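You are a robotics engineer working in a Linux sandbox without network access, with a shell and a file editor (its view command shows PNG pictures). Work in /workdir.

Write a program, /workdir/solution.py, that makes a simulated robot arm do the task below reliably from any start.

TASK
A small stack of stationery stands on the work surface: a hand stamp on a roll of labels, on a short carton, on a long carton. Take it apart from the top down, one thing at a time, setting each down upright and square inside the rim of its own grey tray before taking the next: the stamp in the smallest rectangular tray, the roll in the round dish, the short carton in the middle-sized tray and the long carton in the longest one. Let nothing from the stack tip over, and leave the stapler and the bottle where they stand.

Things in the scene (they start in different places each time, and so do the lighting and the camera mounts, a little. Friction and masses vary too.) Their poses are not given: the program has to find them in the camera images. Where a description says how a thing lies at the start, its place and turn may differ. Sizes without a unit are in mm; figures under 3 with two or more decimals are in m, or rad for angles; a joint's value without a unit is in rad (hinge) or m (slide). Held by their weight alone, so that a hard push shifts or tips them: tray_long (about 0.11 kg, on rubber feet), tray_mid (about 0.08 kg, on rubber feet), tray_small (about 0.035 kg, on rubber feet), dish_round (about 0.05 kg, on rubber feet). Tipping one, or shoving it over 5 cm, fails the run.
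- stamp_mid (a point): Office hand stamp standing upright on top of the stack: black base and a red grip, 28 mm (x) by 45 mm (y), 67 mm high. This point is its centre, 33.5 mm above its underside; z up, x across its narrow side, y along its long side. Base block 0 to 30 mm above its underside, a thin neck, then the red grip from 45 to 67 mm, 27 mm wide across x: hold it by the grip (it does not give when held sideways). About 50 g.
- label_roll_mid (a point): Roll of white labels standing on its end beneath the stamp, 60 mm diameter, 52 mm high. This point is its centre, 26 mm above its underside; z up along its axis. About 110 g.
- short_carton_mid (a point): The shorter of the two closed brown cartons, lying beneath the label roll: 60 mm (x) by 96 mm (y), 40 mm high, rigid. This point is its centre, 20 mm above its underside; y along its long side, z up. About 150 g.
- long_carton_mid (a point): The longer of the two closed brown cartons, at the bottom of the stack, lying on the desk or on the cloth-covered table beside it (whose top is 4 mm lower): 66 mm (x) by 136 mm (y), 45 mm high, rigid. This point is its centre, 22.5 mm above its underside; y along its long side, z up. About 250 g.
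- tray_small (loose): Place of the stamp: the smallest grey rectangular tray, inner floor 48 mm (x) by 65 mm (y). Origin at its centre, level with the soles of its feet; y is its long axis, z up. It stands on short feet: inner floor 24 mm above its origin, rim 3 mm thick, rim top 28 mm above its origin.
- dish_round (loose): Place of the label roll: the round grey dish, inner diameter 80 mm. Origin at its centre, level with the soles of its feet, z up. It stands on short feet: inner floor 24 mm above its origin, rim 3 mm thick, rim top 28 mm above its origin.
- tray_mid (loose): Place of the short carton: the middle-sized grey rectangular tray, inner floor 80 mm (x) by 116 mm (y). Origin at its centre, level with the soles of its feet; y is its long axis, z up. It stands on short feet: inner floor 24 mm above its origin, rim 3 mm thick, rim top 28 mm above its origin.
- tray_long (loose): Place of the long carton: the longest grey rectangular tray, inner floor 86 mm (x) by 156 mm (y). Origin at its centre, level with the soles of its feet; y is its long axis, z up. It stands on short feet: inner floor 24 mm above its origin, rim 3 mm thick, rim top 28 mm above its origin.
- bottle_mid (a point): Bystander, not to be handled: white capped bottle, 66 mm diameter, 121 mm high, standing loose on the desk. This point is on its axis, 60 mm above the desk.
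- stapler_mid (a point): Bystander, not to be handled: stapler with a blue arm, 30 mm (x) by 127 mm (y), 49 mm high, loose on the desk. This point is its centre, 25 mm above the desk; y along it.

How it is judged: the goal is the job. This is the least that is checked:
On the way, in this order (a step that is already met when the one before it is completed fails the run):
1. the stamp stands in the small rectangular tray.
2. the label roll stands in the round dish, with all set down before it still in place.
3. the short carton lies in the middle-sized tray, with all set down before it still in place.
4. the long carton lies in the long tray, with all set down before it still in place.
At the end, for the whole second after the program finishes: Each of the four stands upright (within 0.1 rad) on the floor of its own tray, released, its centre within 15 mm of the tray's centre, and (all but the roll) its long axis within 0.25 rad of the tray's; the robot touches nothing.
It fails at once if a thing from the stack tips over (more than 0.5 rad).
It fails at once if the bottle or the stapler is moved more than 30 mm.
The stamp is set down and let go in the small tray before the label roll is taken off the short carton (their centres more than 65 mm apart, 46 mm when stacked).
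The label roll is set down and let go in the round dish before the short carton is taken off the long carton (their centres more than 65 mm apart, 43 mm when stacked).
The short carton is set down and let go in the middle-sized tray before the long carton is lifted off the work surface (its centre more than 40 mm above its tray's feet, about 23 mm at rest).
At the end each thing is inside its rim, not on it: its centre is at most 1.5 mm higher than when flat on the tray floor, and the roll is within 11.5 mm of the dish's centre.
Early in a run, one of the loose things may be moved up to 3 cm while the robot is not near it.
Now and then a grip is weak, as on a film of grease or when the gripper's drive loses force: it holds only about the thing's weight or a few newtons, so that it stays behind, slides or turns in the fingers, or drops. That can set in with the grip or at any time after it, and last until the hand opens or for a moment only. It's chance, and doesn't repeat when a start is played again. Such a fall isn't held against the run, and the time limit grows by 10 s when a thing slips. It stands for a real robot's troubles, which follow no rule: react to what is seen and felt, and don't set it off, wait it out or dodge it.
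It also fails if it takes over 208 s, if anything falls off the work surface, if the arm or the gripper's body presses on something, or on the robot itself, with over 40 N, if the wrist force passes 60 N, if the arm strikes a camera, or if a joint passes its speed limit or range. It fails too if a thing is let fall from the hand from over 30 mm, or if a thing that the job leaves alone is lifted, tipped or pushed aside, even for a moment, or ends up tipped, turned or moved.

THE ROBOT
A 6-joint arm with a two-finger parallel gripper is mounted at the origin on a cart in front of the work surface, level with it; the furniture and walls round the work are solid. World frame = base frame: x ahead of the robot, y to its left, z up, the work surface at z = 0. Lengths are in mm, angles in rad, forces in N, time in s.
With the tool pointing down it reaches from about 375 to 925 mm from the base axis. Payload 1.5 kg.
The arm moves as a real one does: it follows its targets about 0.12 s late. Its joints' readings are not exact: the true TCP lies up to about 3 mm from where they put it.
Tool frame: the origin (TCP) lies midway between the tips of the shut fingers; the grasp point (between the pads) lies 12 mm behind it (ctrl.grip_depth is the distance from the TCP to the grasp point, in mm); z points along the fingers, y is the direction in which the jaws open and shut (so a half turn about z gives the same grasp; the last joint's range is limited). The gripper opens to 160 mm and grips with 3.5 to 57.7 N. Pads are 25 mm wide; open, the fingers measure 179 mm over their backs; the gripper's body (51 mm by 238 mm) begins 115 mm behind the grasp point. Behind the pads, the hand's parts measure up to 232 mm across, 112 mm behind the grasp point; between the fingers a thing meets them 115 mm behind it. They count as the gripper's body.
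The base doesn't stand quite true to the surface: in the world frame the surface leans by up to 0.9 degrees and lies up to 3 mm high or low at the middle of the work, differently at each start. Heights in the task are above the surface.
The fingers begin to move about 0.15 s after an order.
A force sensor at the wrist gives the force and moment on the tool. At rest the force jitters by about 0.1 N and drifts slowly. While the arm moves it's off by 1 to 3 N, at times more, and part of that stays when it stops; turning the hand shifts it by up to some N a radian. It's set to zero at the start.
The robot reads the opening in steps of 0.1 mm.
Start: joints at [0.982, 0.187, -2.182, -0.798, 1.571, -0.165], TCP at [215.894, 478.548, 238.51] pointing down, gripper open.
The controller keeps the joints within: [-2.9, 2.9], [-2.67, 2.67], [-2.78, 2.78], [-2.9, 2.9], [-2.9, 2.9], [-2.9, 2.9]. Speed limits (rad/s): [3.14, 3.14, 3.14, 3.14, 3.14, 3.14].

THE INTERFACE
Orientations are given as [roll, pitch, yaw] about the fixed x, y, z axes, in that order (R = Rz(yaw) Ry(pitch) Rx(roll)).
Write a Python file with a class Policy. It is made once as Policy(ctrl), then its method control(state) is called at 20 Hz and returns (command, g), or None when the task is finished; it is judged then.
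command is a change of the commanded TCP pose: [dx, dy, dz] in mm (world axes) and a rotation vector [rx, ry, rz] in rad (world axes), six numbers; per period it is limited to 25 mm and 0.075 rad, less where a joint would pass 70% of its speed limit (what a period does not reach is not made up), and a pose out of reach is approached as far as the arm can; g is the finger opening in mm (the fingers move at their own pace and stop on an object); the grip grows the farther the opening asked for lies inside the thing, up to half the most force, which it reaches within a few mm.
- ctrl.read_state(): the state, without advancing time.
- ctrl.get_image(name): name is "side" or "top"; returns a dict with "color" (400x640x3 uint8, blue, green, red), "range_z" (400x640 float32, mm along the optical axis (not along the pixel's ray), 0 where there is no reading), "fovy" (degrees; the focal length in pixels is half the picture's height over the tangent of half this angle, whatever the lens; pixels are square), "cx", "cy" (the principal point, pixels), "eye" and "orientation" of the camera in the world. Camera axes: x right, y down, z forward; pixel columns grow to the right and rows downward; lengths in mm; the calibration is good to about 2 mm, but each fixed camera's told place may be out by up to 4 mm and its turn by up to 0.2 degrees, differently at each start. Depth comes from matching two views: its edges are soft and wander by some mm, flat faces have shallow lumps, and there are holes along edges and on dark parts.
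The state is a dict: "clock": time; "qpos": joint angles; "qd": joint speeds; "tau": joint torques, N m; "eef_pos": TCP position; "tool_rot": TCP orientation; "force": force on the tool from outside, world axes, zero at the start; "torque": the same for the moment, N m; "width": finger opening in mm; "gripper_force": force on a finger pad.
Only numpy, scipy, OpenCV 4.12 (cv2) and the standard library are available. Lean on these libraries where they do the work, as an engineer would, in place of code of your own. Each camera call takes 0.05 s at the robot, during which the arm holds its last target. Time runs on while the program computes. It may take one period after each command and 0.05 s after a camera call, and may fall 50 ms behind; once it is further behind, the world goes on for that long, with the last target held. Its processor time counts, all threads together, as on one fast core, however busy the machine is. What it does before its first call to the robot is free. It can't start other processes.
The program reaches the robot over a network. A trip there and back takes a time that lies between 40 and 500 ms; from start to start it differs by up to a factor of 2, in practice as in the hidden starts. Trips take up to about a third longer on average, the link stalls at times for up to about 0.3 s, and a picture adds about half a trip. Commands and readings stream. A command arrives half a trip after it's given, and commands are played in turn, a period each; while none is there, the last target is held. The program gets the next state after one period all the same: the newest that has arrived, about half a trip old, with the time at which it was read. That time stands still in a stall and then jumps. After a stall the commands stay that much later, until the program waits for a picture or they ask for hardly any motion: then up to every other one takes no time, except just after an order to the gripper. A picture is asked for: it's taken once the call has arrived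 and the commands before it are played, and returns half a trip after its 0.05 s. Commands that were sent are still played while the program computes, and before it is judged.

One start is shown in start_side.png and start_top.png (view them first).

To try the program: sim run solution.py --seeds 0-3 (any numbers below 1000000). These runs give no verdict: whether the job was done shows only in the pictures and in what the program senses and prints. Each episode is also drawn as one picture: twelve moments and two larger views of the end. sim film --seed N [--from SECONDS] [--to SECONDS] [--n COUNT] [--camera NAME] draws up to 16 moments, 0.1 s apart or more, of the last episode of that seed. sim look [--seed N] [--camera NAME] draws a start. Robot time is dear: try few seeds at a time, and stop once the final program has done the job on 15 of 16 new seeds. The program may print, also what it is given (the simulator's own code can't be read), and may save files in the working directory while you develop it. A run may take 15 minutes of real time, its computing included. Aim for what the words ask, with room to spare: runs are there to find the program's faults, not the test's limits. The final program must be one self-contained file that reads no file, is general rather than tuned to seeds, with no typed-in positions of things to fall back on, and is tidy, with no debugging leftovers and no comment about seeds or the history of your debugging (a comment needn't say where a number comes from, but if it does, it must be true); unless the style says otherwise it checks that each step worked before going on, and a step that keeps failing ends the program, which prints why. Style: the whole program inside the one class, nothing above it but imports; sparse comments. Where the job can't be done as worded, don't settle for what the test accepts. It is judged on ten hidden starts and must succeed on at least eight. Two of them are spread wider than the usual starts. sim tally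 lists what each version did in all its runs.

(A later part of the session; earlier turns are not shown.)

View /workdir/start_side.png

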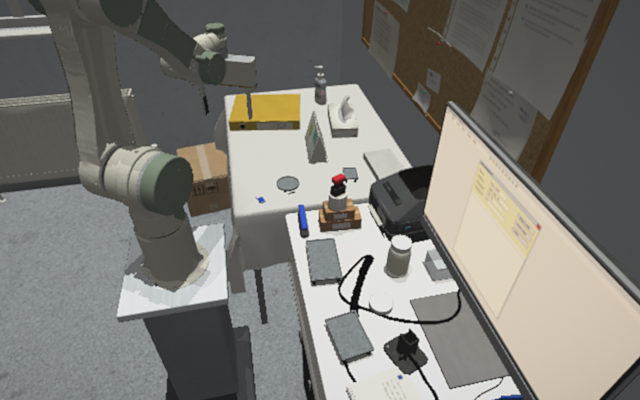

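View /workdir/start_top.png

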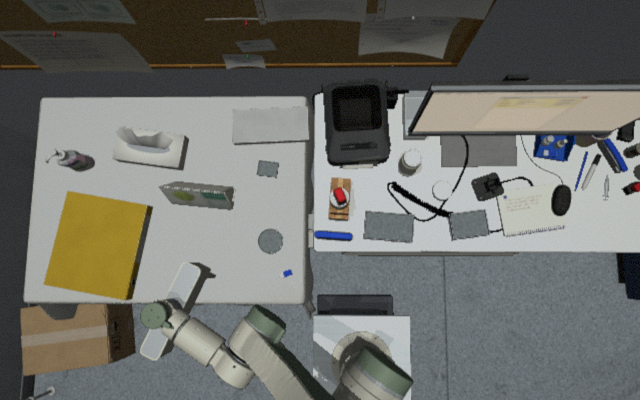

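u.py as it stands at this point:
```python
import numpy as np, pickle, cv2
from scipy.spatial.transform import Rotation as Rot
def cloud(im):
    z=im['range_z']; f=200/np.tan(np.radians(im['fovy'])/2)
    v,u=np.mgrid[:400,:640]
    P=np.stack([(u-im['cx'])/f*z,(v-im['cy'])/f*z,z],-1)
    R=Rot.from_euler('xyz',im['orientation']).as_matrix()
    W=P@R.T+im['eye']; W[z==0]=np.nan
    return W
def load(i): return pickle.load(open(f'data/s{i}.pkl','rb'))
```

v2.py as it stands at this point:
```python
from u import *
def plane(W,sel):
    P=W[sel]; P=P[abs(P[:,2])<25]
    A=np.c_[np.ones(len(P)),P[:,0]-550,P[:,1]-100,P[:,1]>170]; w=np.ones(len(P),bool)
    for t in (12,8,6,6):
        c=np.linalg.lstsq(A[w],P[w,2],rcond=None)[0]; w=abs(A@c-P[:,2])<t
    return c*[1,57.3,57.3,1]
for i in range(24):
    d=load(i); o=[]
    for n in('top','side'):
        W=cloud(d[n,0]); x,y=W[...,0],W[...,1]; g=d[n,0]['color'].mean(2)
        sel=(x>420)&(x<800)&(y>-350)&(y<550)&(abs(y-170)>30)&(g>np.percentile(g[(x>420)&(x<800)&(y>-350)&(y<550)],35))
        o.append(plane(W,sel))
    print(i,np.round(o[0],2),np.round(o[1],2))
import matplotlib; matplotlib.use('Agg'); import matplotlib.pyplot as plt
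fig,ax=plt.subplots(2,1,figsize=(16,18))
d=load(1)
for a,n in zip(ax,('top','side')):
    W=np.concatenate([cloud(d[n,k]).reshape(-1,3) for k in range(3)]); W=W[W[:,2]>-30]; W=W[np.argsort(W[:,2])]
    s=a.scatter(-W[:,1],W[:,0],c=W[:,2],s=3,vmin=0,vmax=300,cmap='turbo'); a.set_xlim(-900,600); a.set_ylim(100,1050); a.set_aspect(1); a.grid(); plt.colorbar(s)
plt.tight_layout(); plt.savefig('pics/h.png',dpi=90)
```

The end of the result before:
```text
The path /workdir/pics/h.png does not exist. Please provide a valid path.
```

```bash
cd /workdir; cat > v3.py <<'E'
from u import *
d=load(1); out=[]
for n in ('top','side'):
    W=np.concatenate([cloud(d[n,k]).reshape(-1,3) for k in range(3)]); W=W[W[:,2]>-30]; W=W[np.argsort(W[:,2])]
    im=np.zeros((950,1500,3),'u1'); col=cv2.applyColorMap(np.clip(W[:,2]/300*255,0,255).astype('u1')[:,None],cv2.COLORMAP_TURBO)[:,0]
    r=(1050-W[:,0]).astype(int); c=(900-W[:,1]).astype(int); k=(r>=0)&(r<947)&(c>=0)&(c<1497)
    for a in range(3):
        for b in range(3): im[r[k]+a,c[k]+b]=col[k]
    for x in range(200,1050,100): cv2.line(im,(0,1050-x),(1500,1050-x),(255,255,255)); cv2.putText(im,str(x),(0,1050-x),0,.6,(255,255,255))
    for y in range(-500,900,100): cv2.line(im,(900-y,0),(900-y,950),(255,255,255)); cv2.putText(im,str(y),(900-y,940),0,.6,(255,255,255))
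    out.append(im[50:])
    for nm,(x0,x1,y0,y1) in dict(tent=(470,620,380,650),printer=(630,900,-80,140),mon=(650,760,-600,-100),pen=(500,620,-400,-280)).items():
        s=W[(W[:,0]>x0)&(W[:,0]<x1)&(W[:,1]>y0)&(W[:,1]<y1)]; print(n,nm,np.percentile(s[:,2],[90,99,100]))
cv2.imwrite('pics/h.png',np.vstack(out))
E
python3 v3.py
cat > probe.py <<'E'
import numpy as np, pickle, time, os
from scipy.spatial.transform import Rotation as Rot
class Policy:
    def __init__(s, ctrl):
        s.c=ctrl; s.gen=None; s.g=160; s.log=[]; s.d={}
    def control(s, st):
        s.st=st
        if s.gen is None:
            s.p=st['eef_pos'].copy(); s.R=Rot.from_euler('xyz',st['tool_rot']); s.gen=s.run()
        c=next(s.gen,None)
        if c is None:
            pickle.dump((s.d,s.log),open('/workdir/data/probe.pkl','wb')); return None
        s.log.append((st,s.p.copy(),s.R.as_euler('xyz'),s.g))
        return c,s.g
    def move(s,p,yaw,v=250):
        R=Rot.from_euler('xyz',[np.pi,0,yaw]); dp=np.array(p)-s.p; dr=(R*s.R.inv()).as_rotvec()
        n=int(max(np.linalg.norm(dp)/v,np.linalg.norm(dr)/0.8,0.3)*20*1.57)
        u=np.diff((1-np.cos(np.linspace(0,np.pi,n+1)))/2)
        for k in u:
            s.p=s.p+dp*k; s.R=Rot.from_rotvec(dr*k)*s.R
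            yield np.r_[dp*k,dr*k]
    def wait(s,n):
        for i in range(n): yield np.zeros(6)
    def snap(s,nm):
        yield from s.wait(16)
        s.d[nm]=(s.st,[s.c.get_image('top') for i in range(2)],s.c.get_image('side'))
        print(nm,s.st['clock'],(s.st['eef_pos']-s.p).round(2),s.st['tool_rot'].round(4),s.st['qpos'].round(2),s.st['force'].round(2))
    def run(s):
        yield from s.move([450,280,260],1.147)
        yield from s.move([520,100,260],0); yield from s.snap('a')
        yield from s.move([520,100,260],np.pi/2); yield from s.snap('b')
        s.g=0
        yield from s.move([520,-150,260],-np.pi/2); yield from s.snap('c')
        yield from s.move([400,260,260],0); 
        s.g=60
        yield from s.move([400,260,40],0); yield from s.snap('d')
        s.g=0
        yield from s.move([400,260,10],0); yield from s.wait(16)
        f0=s.st['force'].copy()
        while s.st['force'][2]-f0[2]<4 and s.p[2]>-18:
            s.p=s.p+[0,0,-.2]; yield np.array([0,0,-.2,0,0,0])
        yield from s.wait(20)
        yield from s.move([400,260,60],0)
E
sim run probe.py --seeds 1; sim look --seed 1 --camera side; ls pics
```

View /workdir/pics/h.png

```text
top tent [111.33342681 125.73757134 132.53025598]
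top printer [403.56972762 560.41426046 569.72441335]
top mon [530.39821435 539.56686306 545.41441675]
top pen [13.21770306 24.38110824 33.65506681]
side tent [113.38866855 130.13604849 150.86662139]
side printer [645.66449285 686.02555472 703.03213654]
side mon [516.83821916 536.59280714 541.683224  ]
side pen [18.96021052 35.6592413  57.36591906]
seed 1: ran (36.95 s)
  peaks (forces smoothed over 0.04 s; joint_speed as a share of its limit): {'wrist_N': 2.88, 'joint_speed': 0.28}
  printed:
    a 4.8333 [0.95 1.5  1.26] [ 3.1405e+00 -5.9000e-03  1.0000e-04] [ 0.03  0.15 -2.14 -0.72  1.57  0.03] [-1.13  0.14 -0.12]
    b 9.9 [1.01 1.31 1.25] [ 3.1405 -0.0058  1.5707] [ 0.03  0.15 -2.13 -0.72  1.58 -1.55] [0.3  0.42 0.13]
    c 18.0083 [-217.03  522.11    2.28] [-2.7227  0.0915 -2.4167] [ 0.95  0.11 -2.28 -0.81  1.14 -2.9 ] [-0.67  1.92 -0.3 ]
    d 24.4 [-559.66  535.79    4.23] [-2.4977  0.1382 -1.4649] [ 1.87  1.14 -1.28 -0.84  0.91 -2.9 ] [-1.38  1.19 -0.92]
seed 1 drawn, picture: /workdir/pics/film_25_1.png
1 run
picture: /workdir/pics/look_1.png
film_25_1.png
h.png
look_1.png
m0.png
m1.png
v0.png
v1.png
v2.png
v3.png
```

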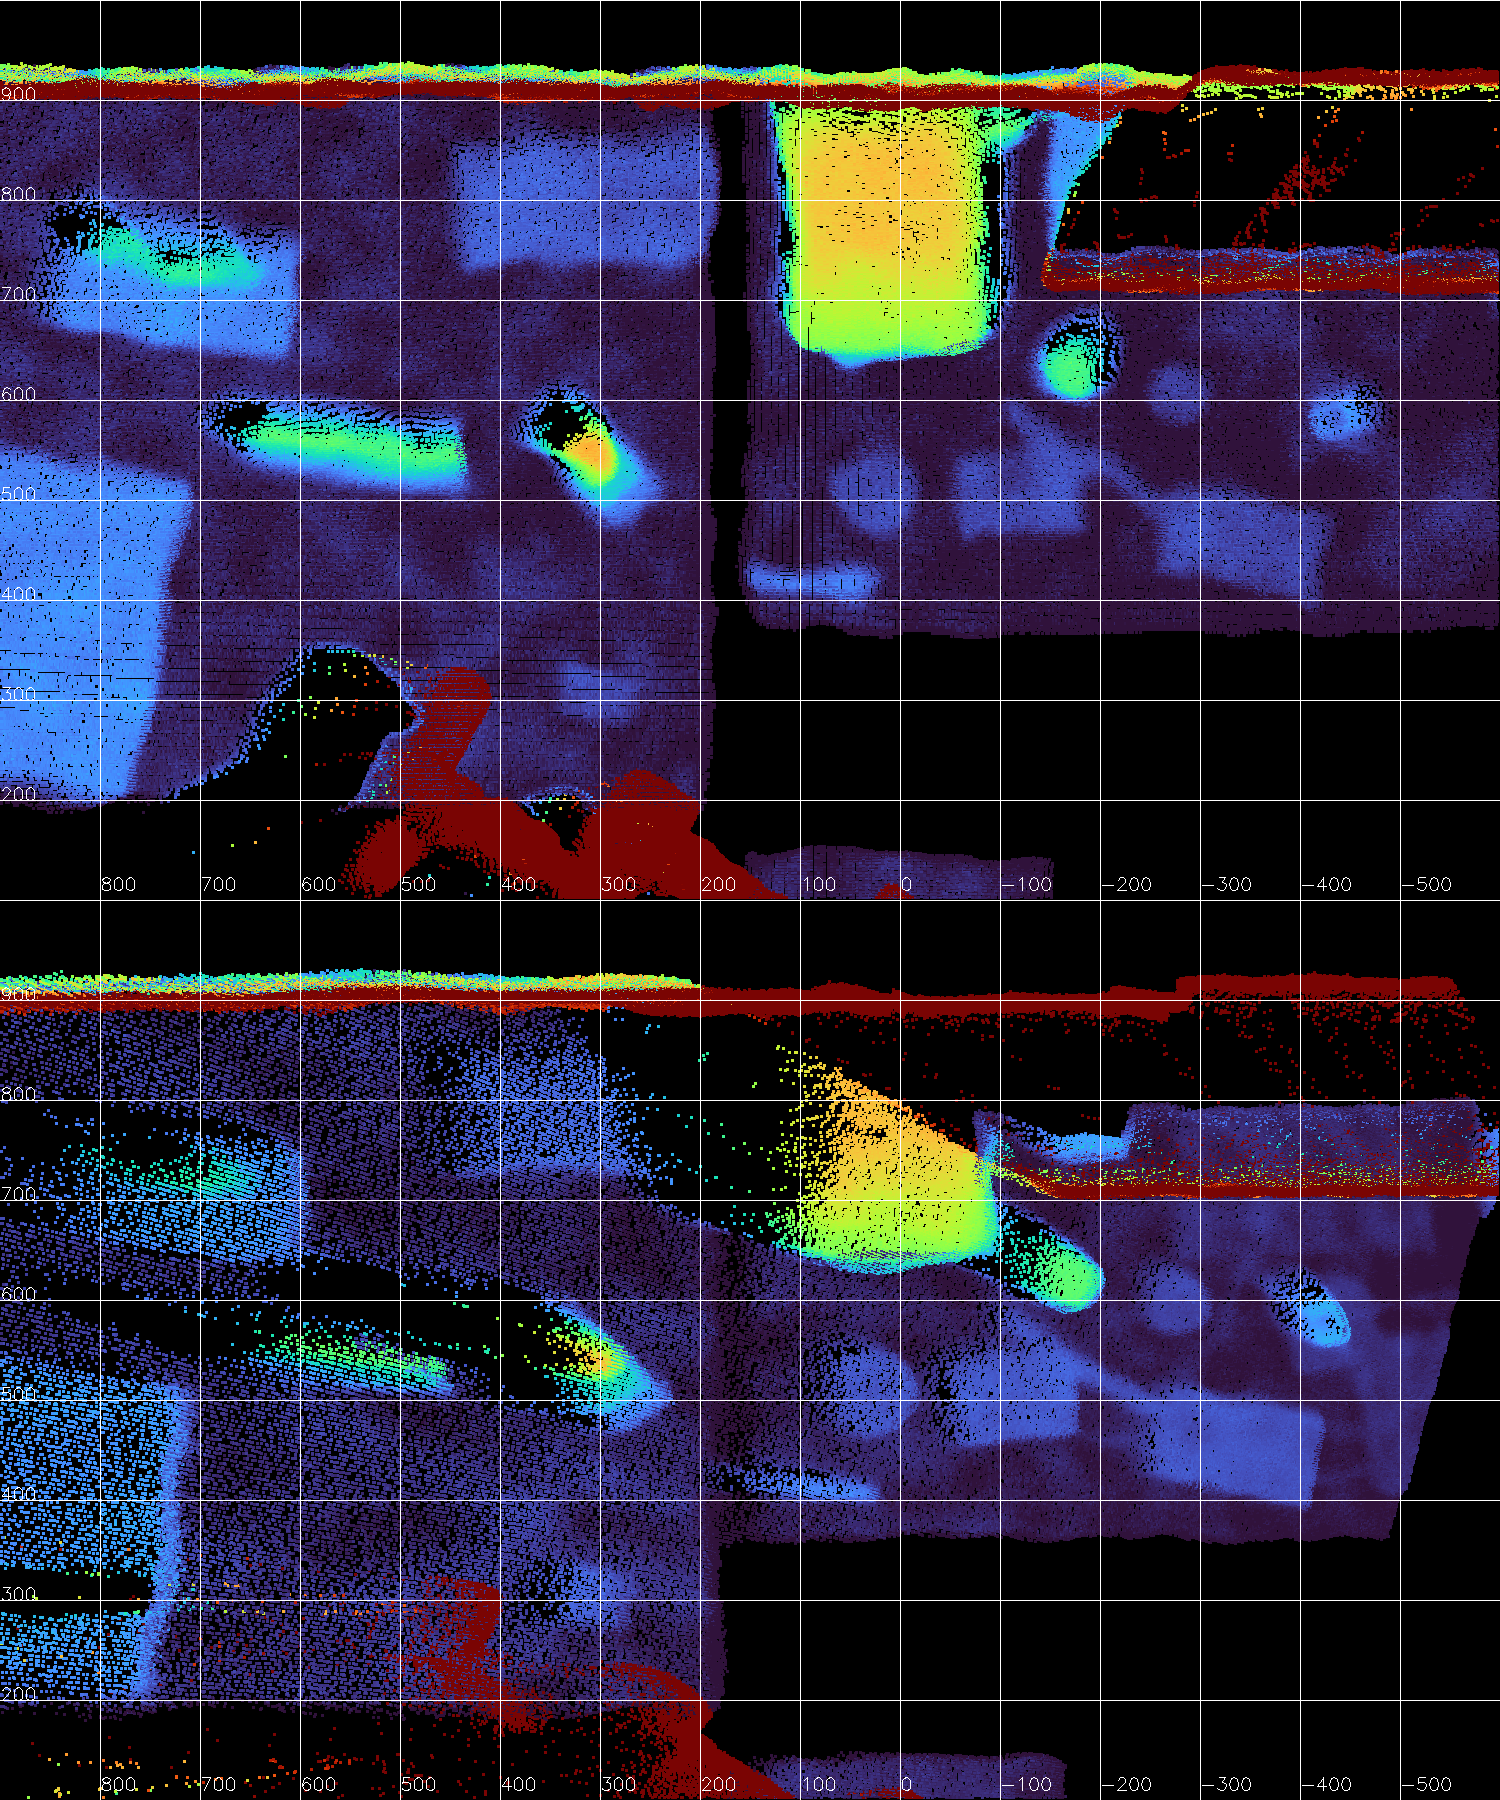

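```bash
cd /workdir; python3 - <<'E'
t=open('probe.py').read()
t=t.replace("dr=(R*s.R.inv()).as_rotvec()","y0=s.R.as_euler('xyz')[2]; dr=(Rot.from_euler('xyz',[np.pi,0,y0])*s.R.inv()).as_rotvec()+[0,0,yaw-y0]")
t=t.replace("[520,-150,260],-np.pi/2","[520,-150,260],-1.2").replace("/0.8,","/1.2,").replace("v=250","v=350")
open('probe.py','w').write(t)
E
sim run probe.py --seeds 1; cat > v4.py <<'E'
from u import *
d,log=pickle.load(open('data/probe.pkl','rb'))
rows=[]
for k,(st,t,s) in d.items():
    o=[]
    for im in (t[0],s):
        R=Rot.from_euler('xyz',im['orientation']).as_matrix(); f=200/np.tan(np.radians(im['fovy'])/2)
        def pr(p):
            q=(p-im['eye'])@R; return q[:2]/q[2]*f+[im['cx'],im['cy']]
        c=pr(st['eef_pos']+[0,0,80]).astype(int)
        big=cv2.resize(im['color'],None,fx=4,fy=4,interpolation=cv2.INTER_CUBIC)
        for h in (0,127,170): cv2.circle(big,tuple(((pr(st['eef_pos']+[0,0,h])+.5)*4).astype(int)),2,(0,0,255),-1)
        big=cv2.copyMakeBorder(big,240,240,240,240,0)
        o.append(big[c[1]*4:c[1]*4+480,c[0]*4:c[0]*4+480])
        if im is t[0]:
            W=cloud(im); h=cv2.applyColorMap(np.clip(np.nan_to_num((W[...,2]-st['eef_pos'][2]-100)/150*255),0,255).astype('u1'),cv2.COLORMAP_TURBO)
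            big=cv2.copyMakeBorder(cv2.resize(h,None,fx=4,fy=4,interpolation=0),240,240,240,240,0);o.append(big[c[1]*4:c[1]*4+480,c[0]*4:c[0]*4+480])
    rows.append(np.vstack(o))
cv2.imwrite('pics/g.png',np.hstack(rows))
for st,p,r,g in log[-175:-20:2]: print(round(st['clock'],2),(st['eef_pos']-p).round(2),p[2].round(1),st['force'].round(2),st['torque'].round(3),round(st['width'],1),g)
E
python3 v4.py
```

View /workdir/pics/g.png

```text
seed 1: ran (27.36 s)
  peaks (forces smoothed over 0.04 s; joint_speed as a share of its limit): {'wrist_N': 28.9, 'joint_speed': 0.48}
  printed:
    a 3.55 [0.89 1.66 1.25] [ 3.1406e+00 -5.8000e-03  4.0000e-04] [ 0.03  0.15 -2.14 -0.72  1.57  0.03] [-0.74  0.47 -0.04]
    b 7.4917 [1.01 1.31 1.25] [ 3.1405 -0.0058  1.5707] [ 0.03  0.15 -2.13 -0.72  1.58 -1.55] [ 0.16  0.28 -0.08]
    c 13.05 [1.01 1.41 1.25] [ 3.1405 -0.0058 -1.2001] [-0.44  0.18 -2.1  -0.71  1.57  0.76] [-1.53  1.19  0.34]
    d 17.875 [2.02 1.71 2.21] [ 3.1416e+00 -8.2000e-03 -2.0000e-04] [ 0.4   0.74 -2.46 -1.64  1.57  0.4 ] [-0.83  0.14  0.07]
seed 1 drawn, picture: /workdir/pics/film_26_1.png
1 run
15.88 [ 27.57 -91.91   2.23] 260.0 [-1.43  0.45 -0.05] [ 0.043  0.063 -0.011] 0.5 0
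15.97 [ 22.37 -75.43   2.08] 260.0 [-0.93 -0.29  0.14] [ 0.034  0.021 -0.008] 0.5 0
16.09 [ 14.7  -49.49   2.13] 260.0 [-1.81 -0.1  -0.5 ] [ 0.041  0.02  -0.007] 0.5 0
16.18 [  9.13 -30.81   8.03] 254.0 [-1.89  1.34  0.08] [0.074 0.052 0.004] 0.5 60
16.28 [  4.45 -14.98  25.22] 236.8 [-0.98  1.01 -0.33] [0.064 0.032 0.004] 0.5 60
16.38 [ 1.61 -4.38 51.81] 210.2 [-0.96  0.87  0.09] [ 0.089  0.055 -0.003] 0.5 60
16.48 [ 0.7   0.36 84.74] 177.0 [-1.36  0.79 -0.26] [0.055 0.04  0.004] 0.5 60
16.58 [  2.45   1.99 119.46] 140.9 [-0.96  0.15  1.37] [ 0.01   0.014 -0.016] 1.2 60
16.69 [  4.16   2.73 142.31] 105.8 [-0.29 -0.1   1.97] [-0.01   0.036 -0.006] 17.6 60
16.75 [  4.13   2.68 159.91] 75.5 [-1.32  0.3   1.88] [-0.003  0.037 -0.002] 29.0 60
16.88 [  4.24   2.73 142.65] 53.3 [-0.71 -0.    1.17] [-0.014  0.028 -0.003] 54.6 60
16.94 [  4.22   2.7  133.93] 41.5 [-0.39 -0.05  1.57] [-0.003  0.033  0.005] 58.4 60
17.08 [ 3.72  2.38 83.27] 40.0 [-1.04 -0.31 -1.  ] [0.001 0.015 0.008] 59.9 60
17.18 [ 2.97  2.01 49.23] 40.0 [-0.69  0.64 -1.36] [0.006 0.021 0.001] 60.0 60
17.28 [ 2.13  1.63 21.93] 40.0 [-0.39 -0.38 -1.69] [-0.001  0.014 -0.006] 60.0 60
17.38 [0.85 1.07 4.29] 40.0 [-1.17 -0.23 -2.47] [-0.007  0.02  -0.009] 60.0 60
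17.49 [ 0.65  1.02 -1.49] 40.0 [-0.89 -0.3  -1.37] [-0.026  0.046 -0.017] 60.0 60
17.56 [2.58 2.01 0.5 ] 40.0 [-0.69  0.67  0.29] [ 0.029 -0.006 -0.011] 60.0 60
17.69 [3.08 2.23 2.42] 40.0 [-0.8   0.55 -0.13] [0.022 0.034 0.005] 60.0 60
17.78 [2.44 1.85 2.35] 40.0 [-0.7   0.42 -0.  ] [-0.002  0.016 -0.008] 60.0 60
17.88 [2.02 1.71 3.12] 39.1 [-0.83  0.14  0.07] [-0.008  0.023 -0.011] 60.0 0
19.18 [1.04 1.27 8.75] 32.5 [-0.94 -0.22  0.17] [ 0.013  0.021 -0.019] 60.0 0
19.27 [ 1.04  1.28 18.85] 22.4 [-0.85 -0.18  0.07] [ 0.     0.018 -0.019] 60.0 0
19.38 [ 1.06  1.28 27.74] 13.5 [-0.89 -0.21  0.17] [-0.016  0.022 -0.013] 60.0 0
19.48 [ 1.57  1.57 30.5 ] 10.0 [-0.74 -0.08  0.97] [ 0.005  0.016 -0.002] 59.8 0
19.58 [ 1.22  1.4  23.41] 10.0 [-0.94 -0.25  0.63] [-0.     0.027  0.013] 44.4 0
19.68 [ 0.45  1.   12.57] 10.0 [-1.7  -0.44 -0.02] [0.012 0.013 0.014] 24.7 0
19.77 [-0.49  0.57  3.68] 10.0 [-0.34 -0.65 -0.92] [ 0.001  0.03  -0.   ] 6.8 0
19.85 [-0.85  0.42 -0.02] 10.0 [-0.98 -0.21 -1.19] [-0.01   0.037 -0.01 ] 1.4 0
19.93 [0.11 0.89 0.23] 10.0 [-0.95 -0.1   0.01] [ 0.017  0.022 -0.002] 0.5 0
20.07 [0.95 1.36 1.22] 10.0 [-1.21 -0.13  0.01] [-0.002  0.029  0.014] 0.5 0
20.17 [1.07 1.41 1.44] 10.0 [-1.05  0.1  -0.29] [-0.004  0.029 -0.016] 0.5 0
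20.28 [1.12 1.43 1.5 ] 10.0 [-1.08  0.03 -0.16] [-0.003  0.042 -0.011] 0.5 0
20.38 [1.13 1.44 1.91] 9.6 [-1.01 -0.13 -0.08] [ 0.017  0.015 -0.006] 0.5 0
20.48 [1.11 1.43 2.29] 9.2 [-0.95  0.03 -0.29] [0.005 0.024 0.008] 0.5 0
20.56 [1.13 1.43 2.7 ] 8.8 [-1.04 -0.15 -0.33] [-0.002  0.017  0.021] 0.5 0
20.64 [1.12 1.44 3.1 ] 8.4 [-0.88  0.08 -0.2 ] [ 0.008  0.022 -0.006] 0.5 0
20.77 [1.35 1.54 3.61] 8.0 [-0.91 -0.17  0.16] [ 0.001  0.037 -0.015] 0.5 0
20.86 [1.44 1.56 3.62] 7.6 [-0.96 -0.32 -0.3 ] [-0.003  0.032 -0.009] 0.5 0
20.98 [1.17 1.44 3.13] 7.2 [-0.82  0.02  0.03] [0.007 0.03  0.013] 0.5 0
21.07 [1.08 1.42 3.05] 6.8 [-0.87 -0.    0.13] [ 0.002  0.022 -0.012] 0.5 0
21.18 [1.03 1.39 2.88] 6.4 [-0.7  -0.24 -0.2 ] [ 0.015  0.019 -0.001] 0.5 0
21.27 [1.01 1.39 2.92] 6.0 [-0.53 -0.02 -0.16] [ 0.001  0.007 -0.009] 0.5 0
21.35 [1.   1.38 2.97] 5.6 [-0.89  0.12  0.  ] [0.001 0.015 0.008] 0.5 0
21.48 [1.   1.38 2.86] 5.2 [-0.81  0.22  0.23] [-0.002  0.017 -0.009] 0.5 0
21.57 [0.99 1.38 2.85] 4.8 [-0.93  0.08  0.2 ] [0.004 0.037 0.005] 0.5 0
21.65 [0.98 1.37 2.95] 4.4 [-0.83  0.2   0.18] [ 0.01   0.001 -0.01 ] 0.5 0
21.77 [1.   1.38 2.89] 4.0 [-0.64  0.02  0.11] [0.023 0.017 0.006] 0.5 0
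21.86 [1.   1.38 2.95] 3.6 [-0.89  0.34  0.43] [0.004 0.007 0.011] 0.5 0
21.98 [0.99 1.38 2.85] 3.2 [-1.03  0.09  0.03] [ 0.008  0.03  -0.009] 0.5 0
22.06 [0.99 1.38 2.95] 2.8 [-0.93  0.05 -0.08] [ 0.001  0.017 -0.012] 0.5 0
22.18 [0.99 1.38 2.88] 2.4 [-0.86  0.14 -0.04] [-0.006  0.012 -0.003] 0.5 0
22.27 [0.99 1.38 2.88] 2.0 [-0.57 -0.14  0.32] [-0.009  0.018 -0.009] 0.5 0
22.37 [0.99 1.38 2.92] 1.6 [-0.86  0.16  0.24] [ 0.005  0.016 -0.005] 0.5 0
22.48 [0.99 1.38 2.88] 1.2 [-0.7   0.18  0.18] [0.001 0.021 0.009] 0.5 0
22.57 [1.   1.36 2.88] 0.8 [-0.91  0.39  0.34] [-0.     0.024 -0.003] 0.5 0
22.65 [1.   1.36 2.98] 0.4 [-1.07  0.06  0.22] [0.005 0.017 0.009] 0.5 0
22.77 [1.   1.36 2.92] 0.0 [-0.79  0.15  0.37] [ 0.005  0.016 -0.01 ] 0.5 0
22.87 [0.98 1.35 2.92] -0.4 [-0.67  0.15  0.24] [ 0.007  0.035 -0.012] 0.5 0
22.98 [1.01 1.37 2.96] -0.8 [-0.73  0.16  0.2 ] [-0.009  0.005 -0.002] 0.5 0
23.07 [1.01 1.37 2.99] -1.2 [-0.83  0.6   0.32] [-0.009  0.027  0.006] 0.5 0
23.17 [1.   1.36 2.98] -1.6 [-0.75  0.15  0.36] [0.012 0.015 0.002] 0.5 0
23.27 [0.99 1.36 2.95] -2.0 [-0.88  0.19  0.31] [-0.006  0.024  0.01 ] 0.5 0
23.35 [0.99 1.36 3.05] -2.4 [-0.94  0.09  0.36] [-0.014  0.022 -0.016] 0.5 0
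23.48 [0.99 1.36 2.91] -2.8 [-0.81  0.15  0.38] [-0.002  0.011 -0.001] 0.5 0
23.57 [0.99 1.36 2.98] -3.2 [-0.97  0.29  0.12] [ 0.004  0.017 -0.009] 0.5 0
23.68 [1.   1.36 2.92] -3.6 [-0.8   0.34  0.05] [-0.006  0.009  0.01 ] 0.5 0
23.78 [0.99 1.36 2.91] -4.0 [-0.61  0.24  0.16] [ 0.006  0.014 -0.001] 0.5 0
23.88 [0.99 1.36 2.95] -4.4 [-0.66  0.18  0.25] [ 0.002  0.025 -0.016] 0.5 0
23.98 [0.99 1.36 2.95] -4.8 [-0.55  0.13  0.05] [0.008 0.007 0.011] 0.5 0
24.07 [1.   1.36 2.95] -5.2 [-0.93  0.05 -0.01] [-0.004  0.03   0.003] 0.5 0
24.18 [1.   1.36 2.92] -5.6 [-0.95  0.12  0.3 ] [ 0.01   0.026 -0.01 ] 0.5 0
24.27 [1.   1.36 2.99] -6.0 [-1.03 -0.    0.48] [0.018 0.035 0.002] 0.5 0
24.38 [1.03 1.38 3.07] -6.2 [-3.47 -1.14  6.43] [-0.314  0.719  0.011] 0.5 0
24.48 [1.05 1.39 3.02] -6.2 [-6.2  -2.37 12.24] [-0.629  1.441  0.022] 0.5 0
24.57 [1.07 1.39 2.99] -6.2 [-8.72 -3.65 17.16] [-0.907  2.07   0.009] 0.5 0
24.68 [1.08 1.4  2.96] -6.2 [-11.16  -4.68  22.45] [-1.204  2.737  0.007] 0.5 0
24.77 [1.09 1.4  2.95] -6.2 [-12.71  -5.47  25.75] [-1.387  3.138  0.014] 0.5 0
```

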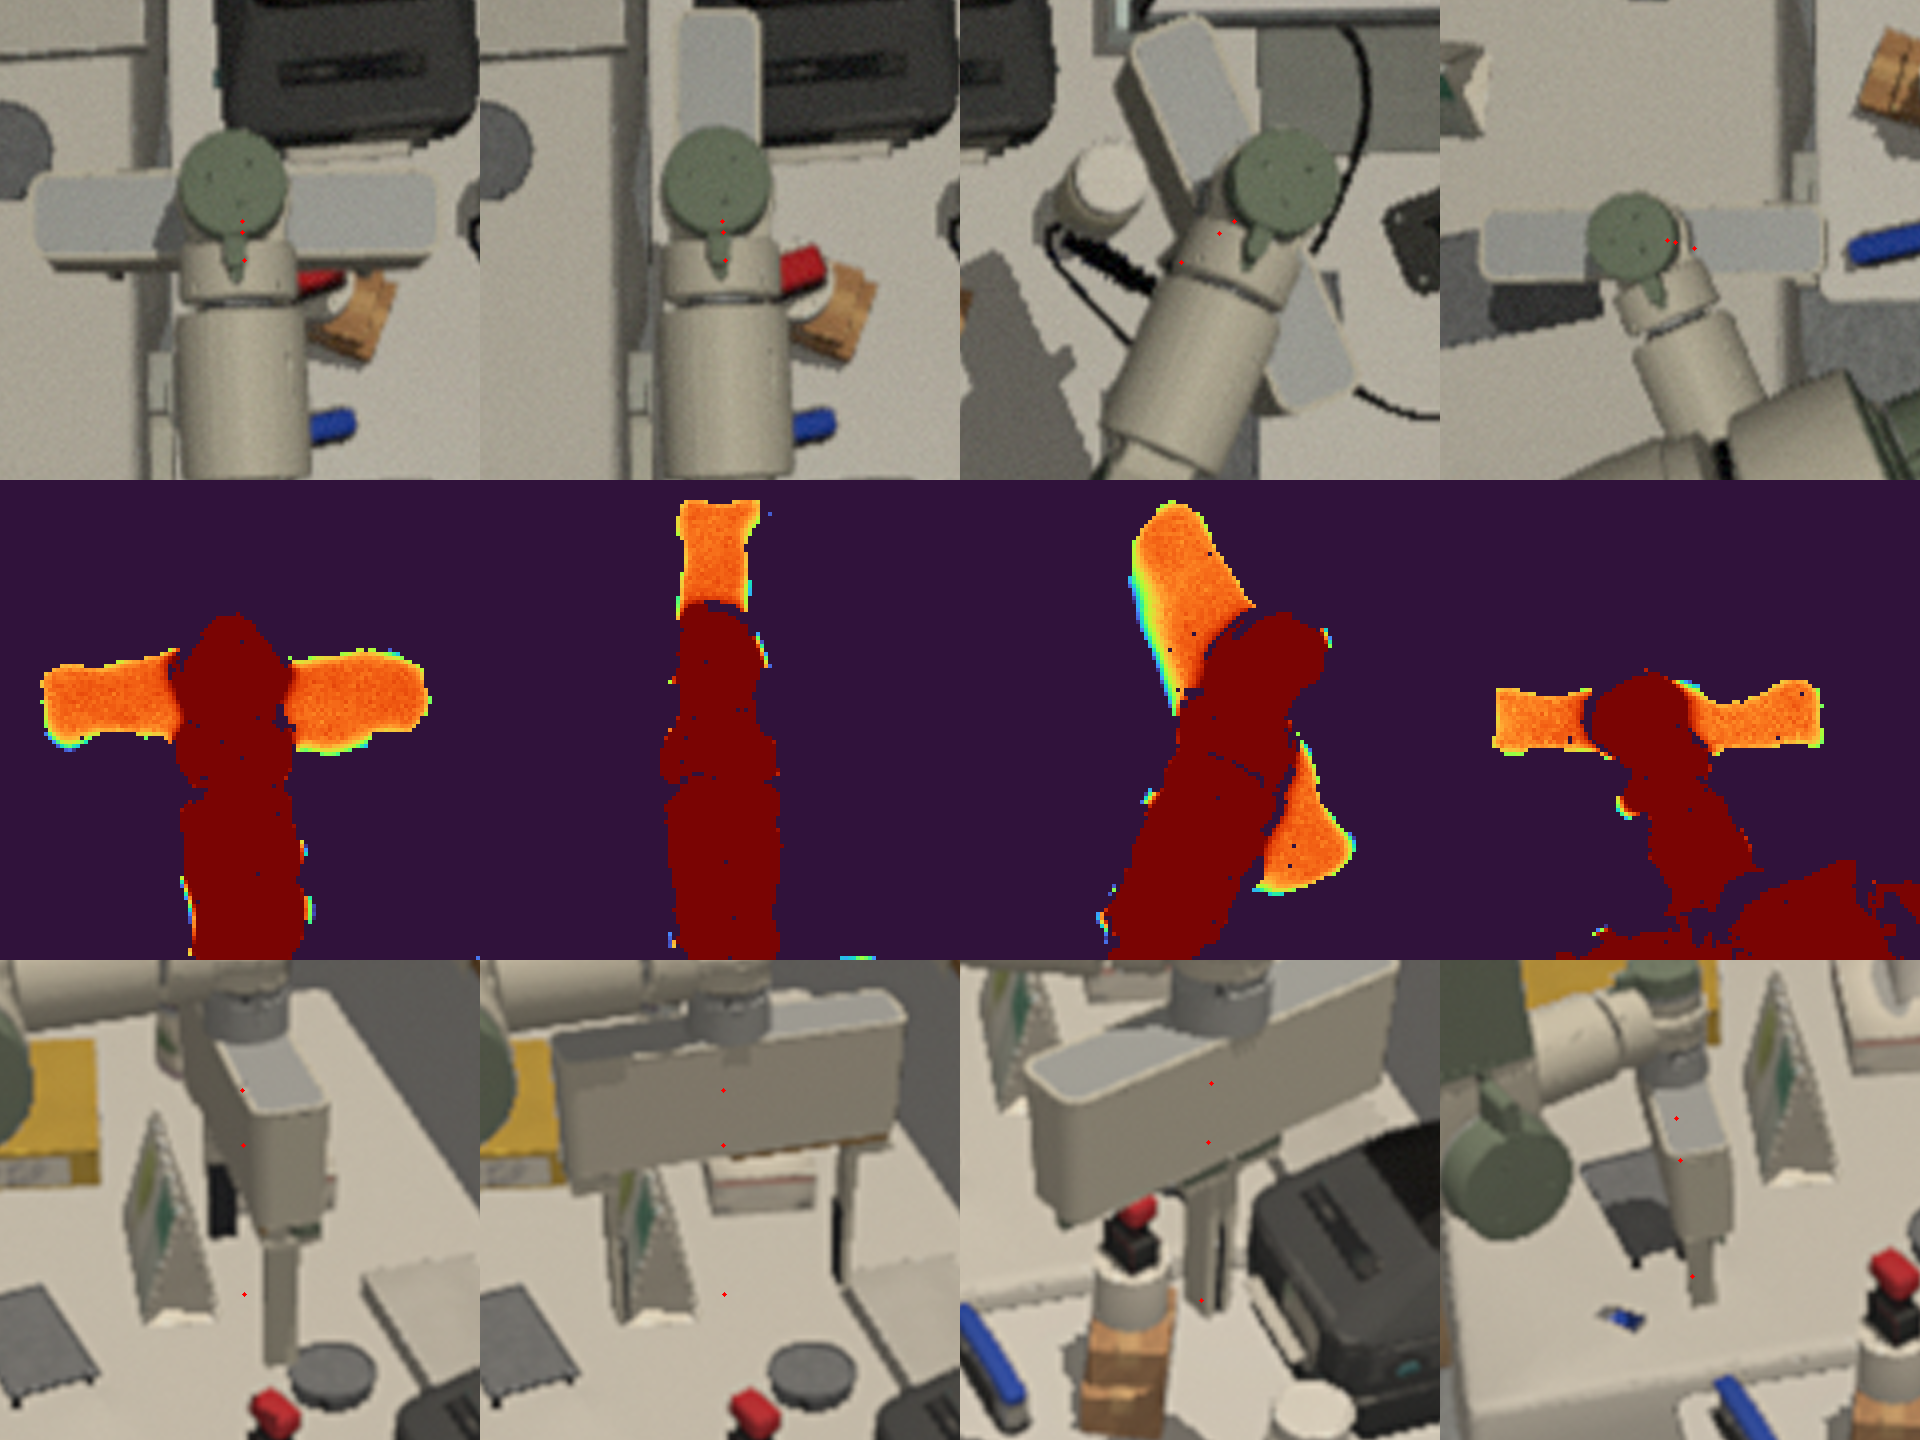

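```bash
cd /workdir; cat > v5.py <<'E'
from u import *
o=[]
for i in (11,20,23,17):
    d=load(i); o.append(np.hstack([cv2.resize(d['top',0]['color'][140:260,300:500],None,fx=5,fy=5,interpolation=cv2.INTER_CUBIC),cv2.resize(d['side',0]['color'][190:390,270:450],None,fx=3,fy=3,interpolation=cv2.INTER_CUBIC)]))
cv2.imwrite('pics/z.png',cv2.resize(np.vstack(o),None,fx=.8,fy=.8))
E
python3 v5.py
```

View /workdir/pics/z.png

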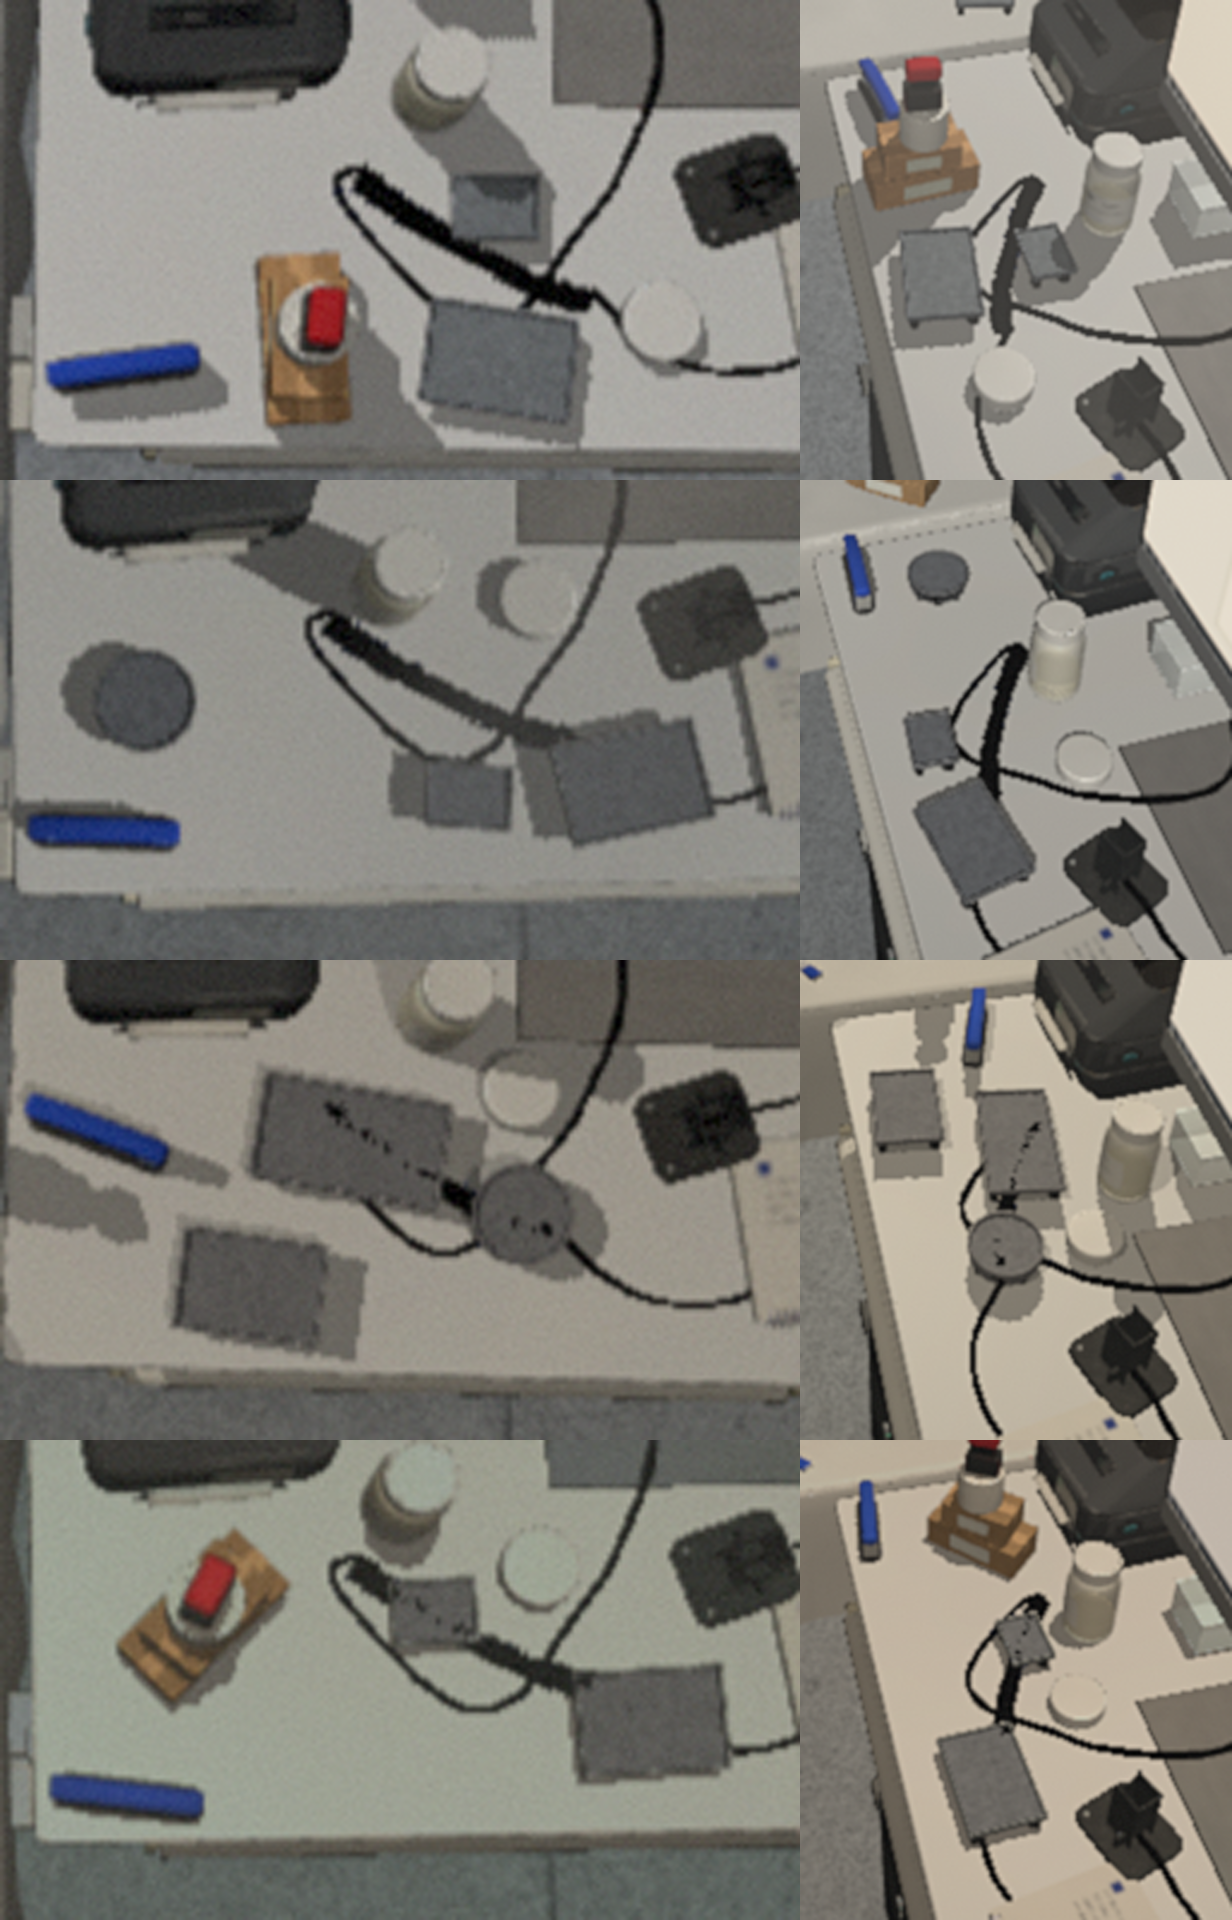

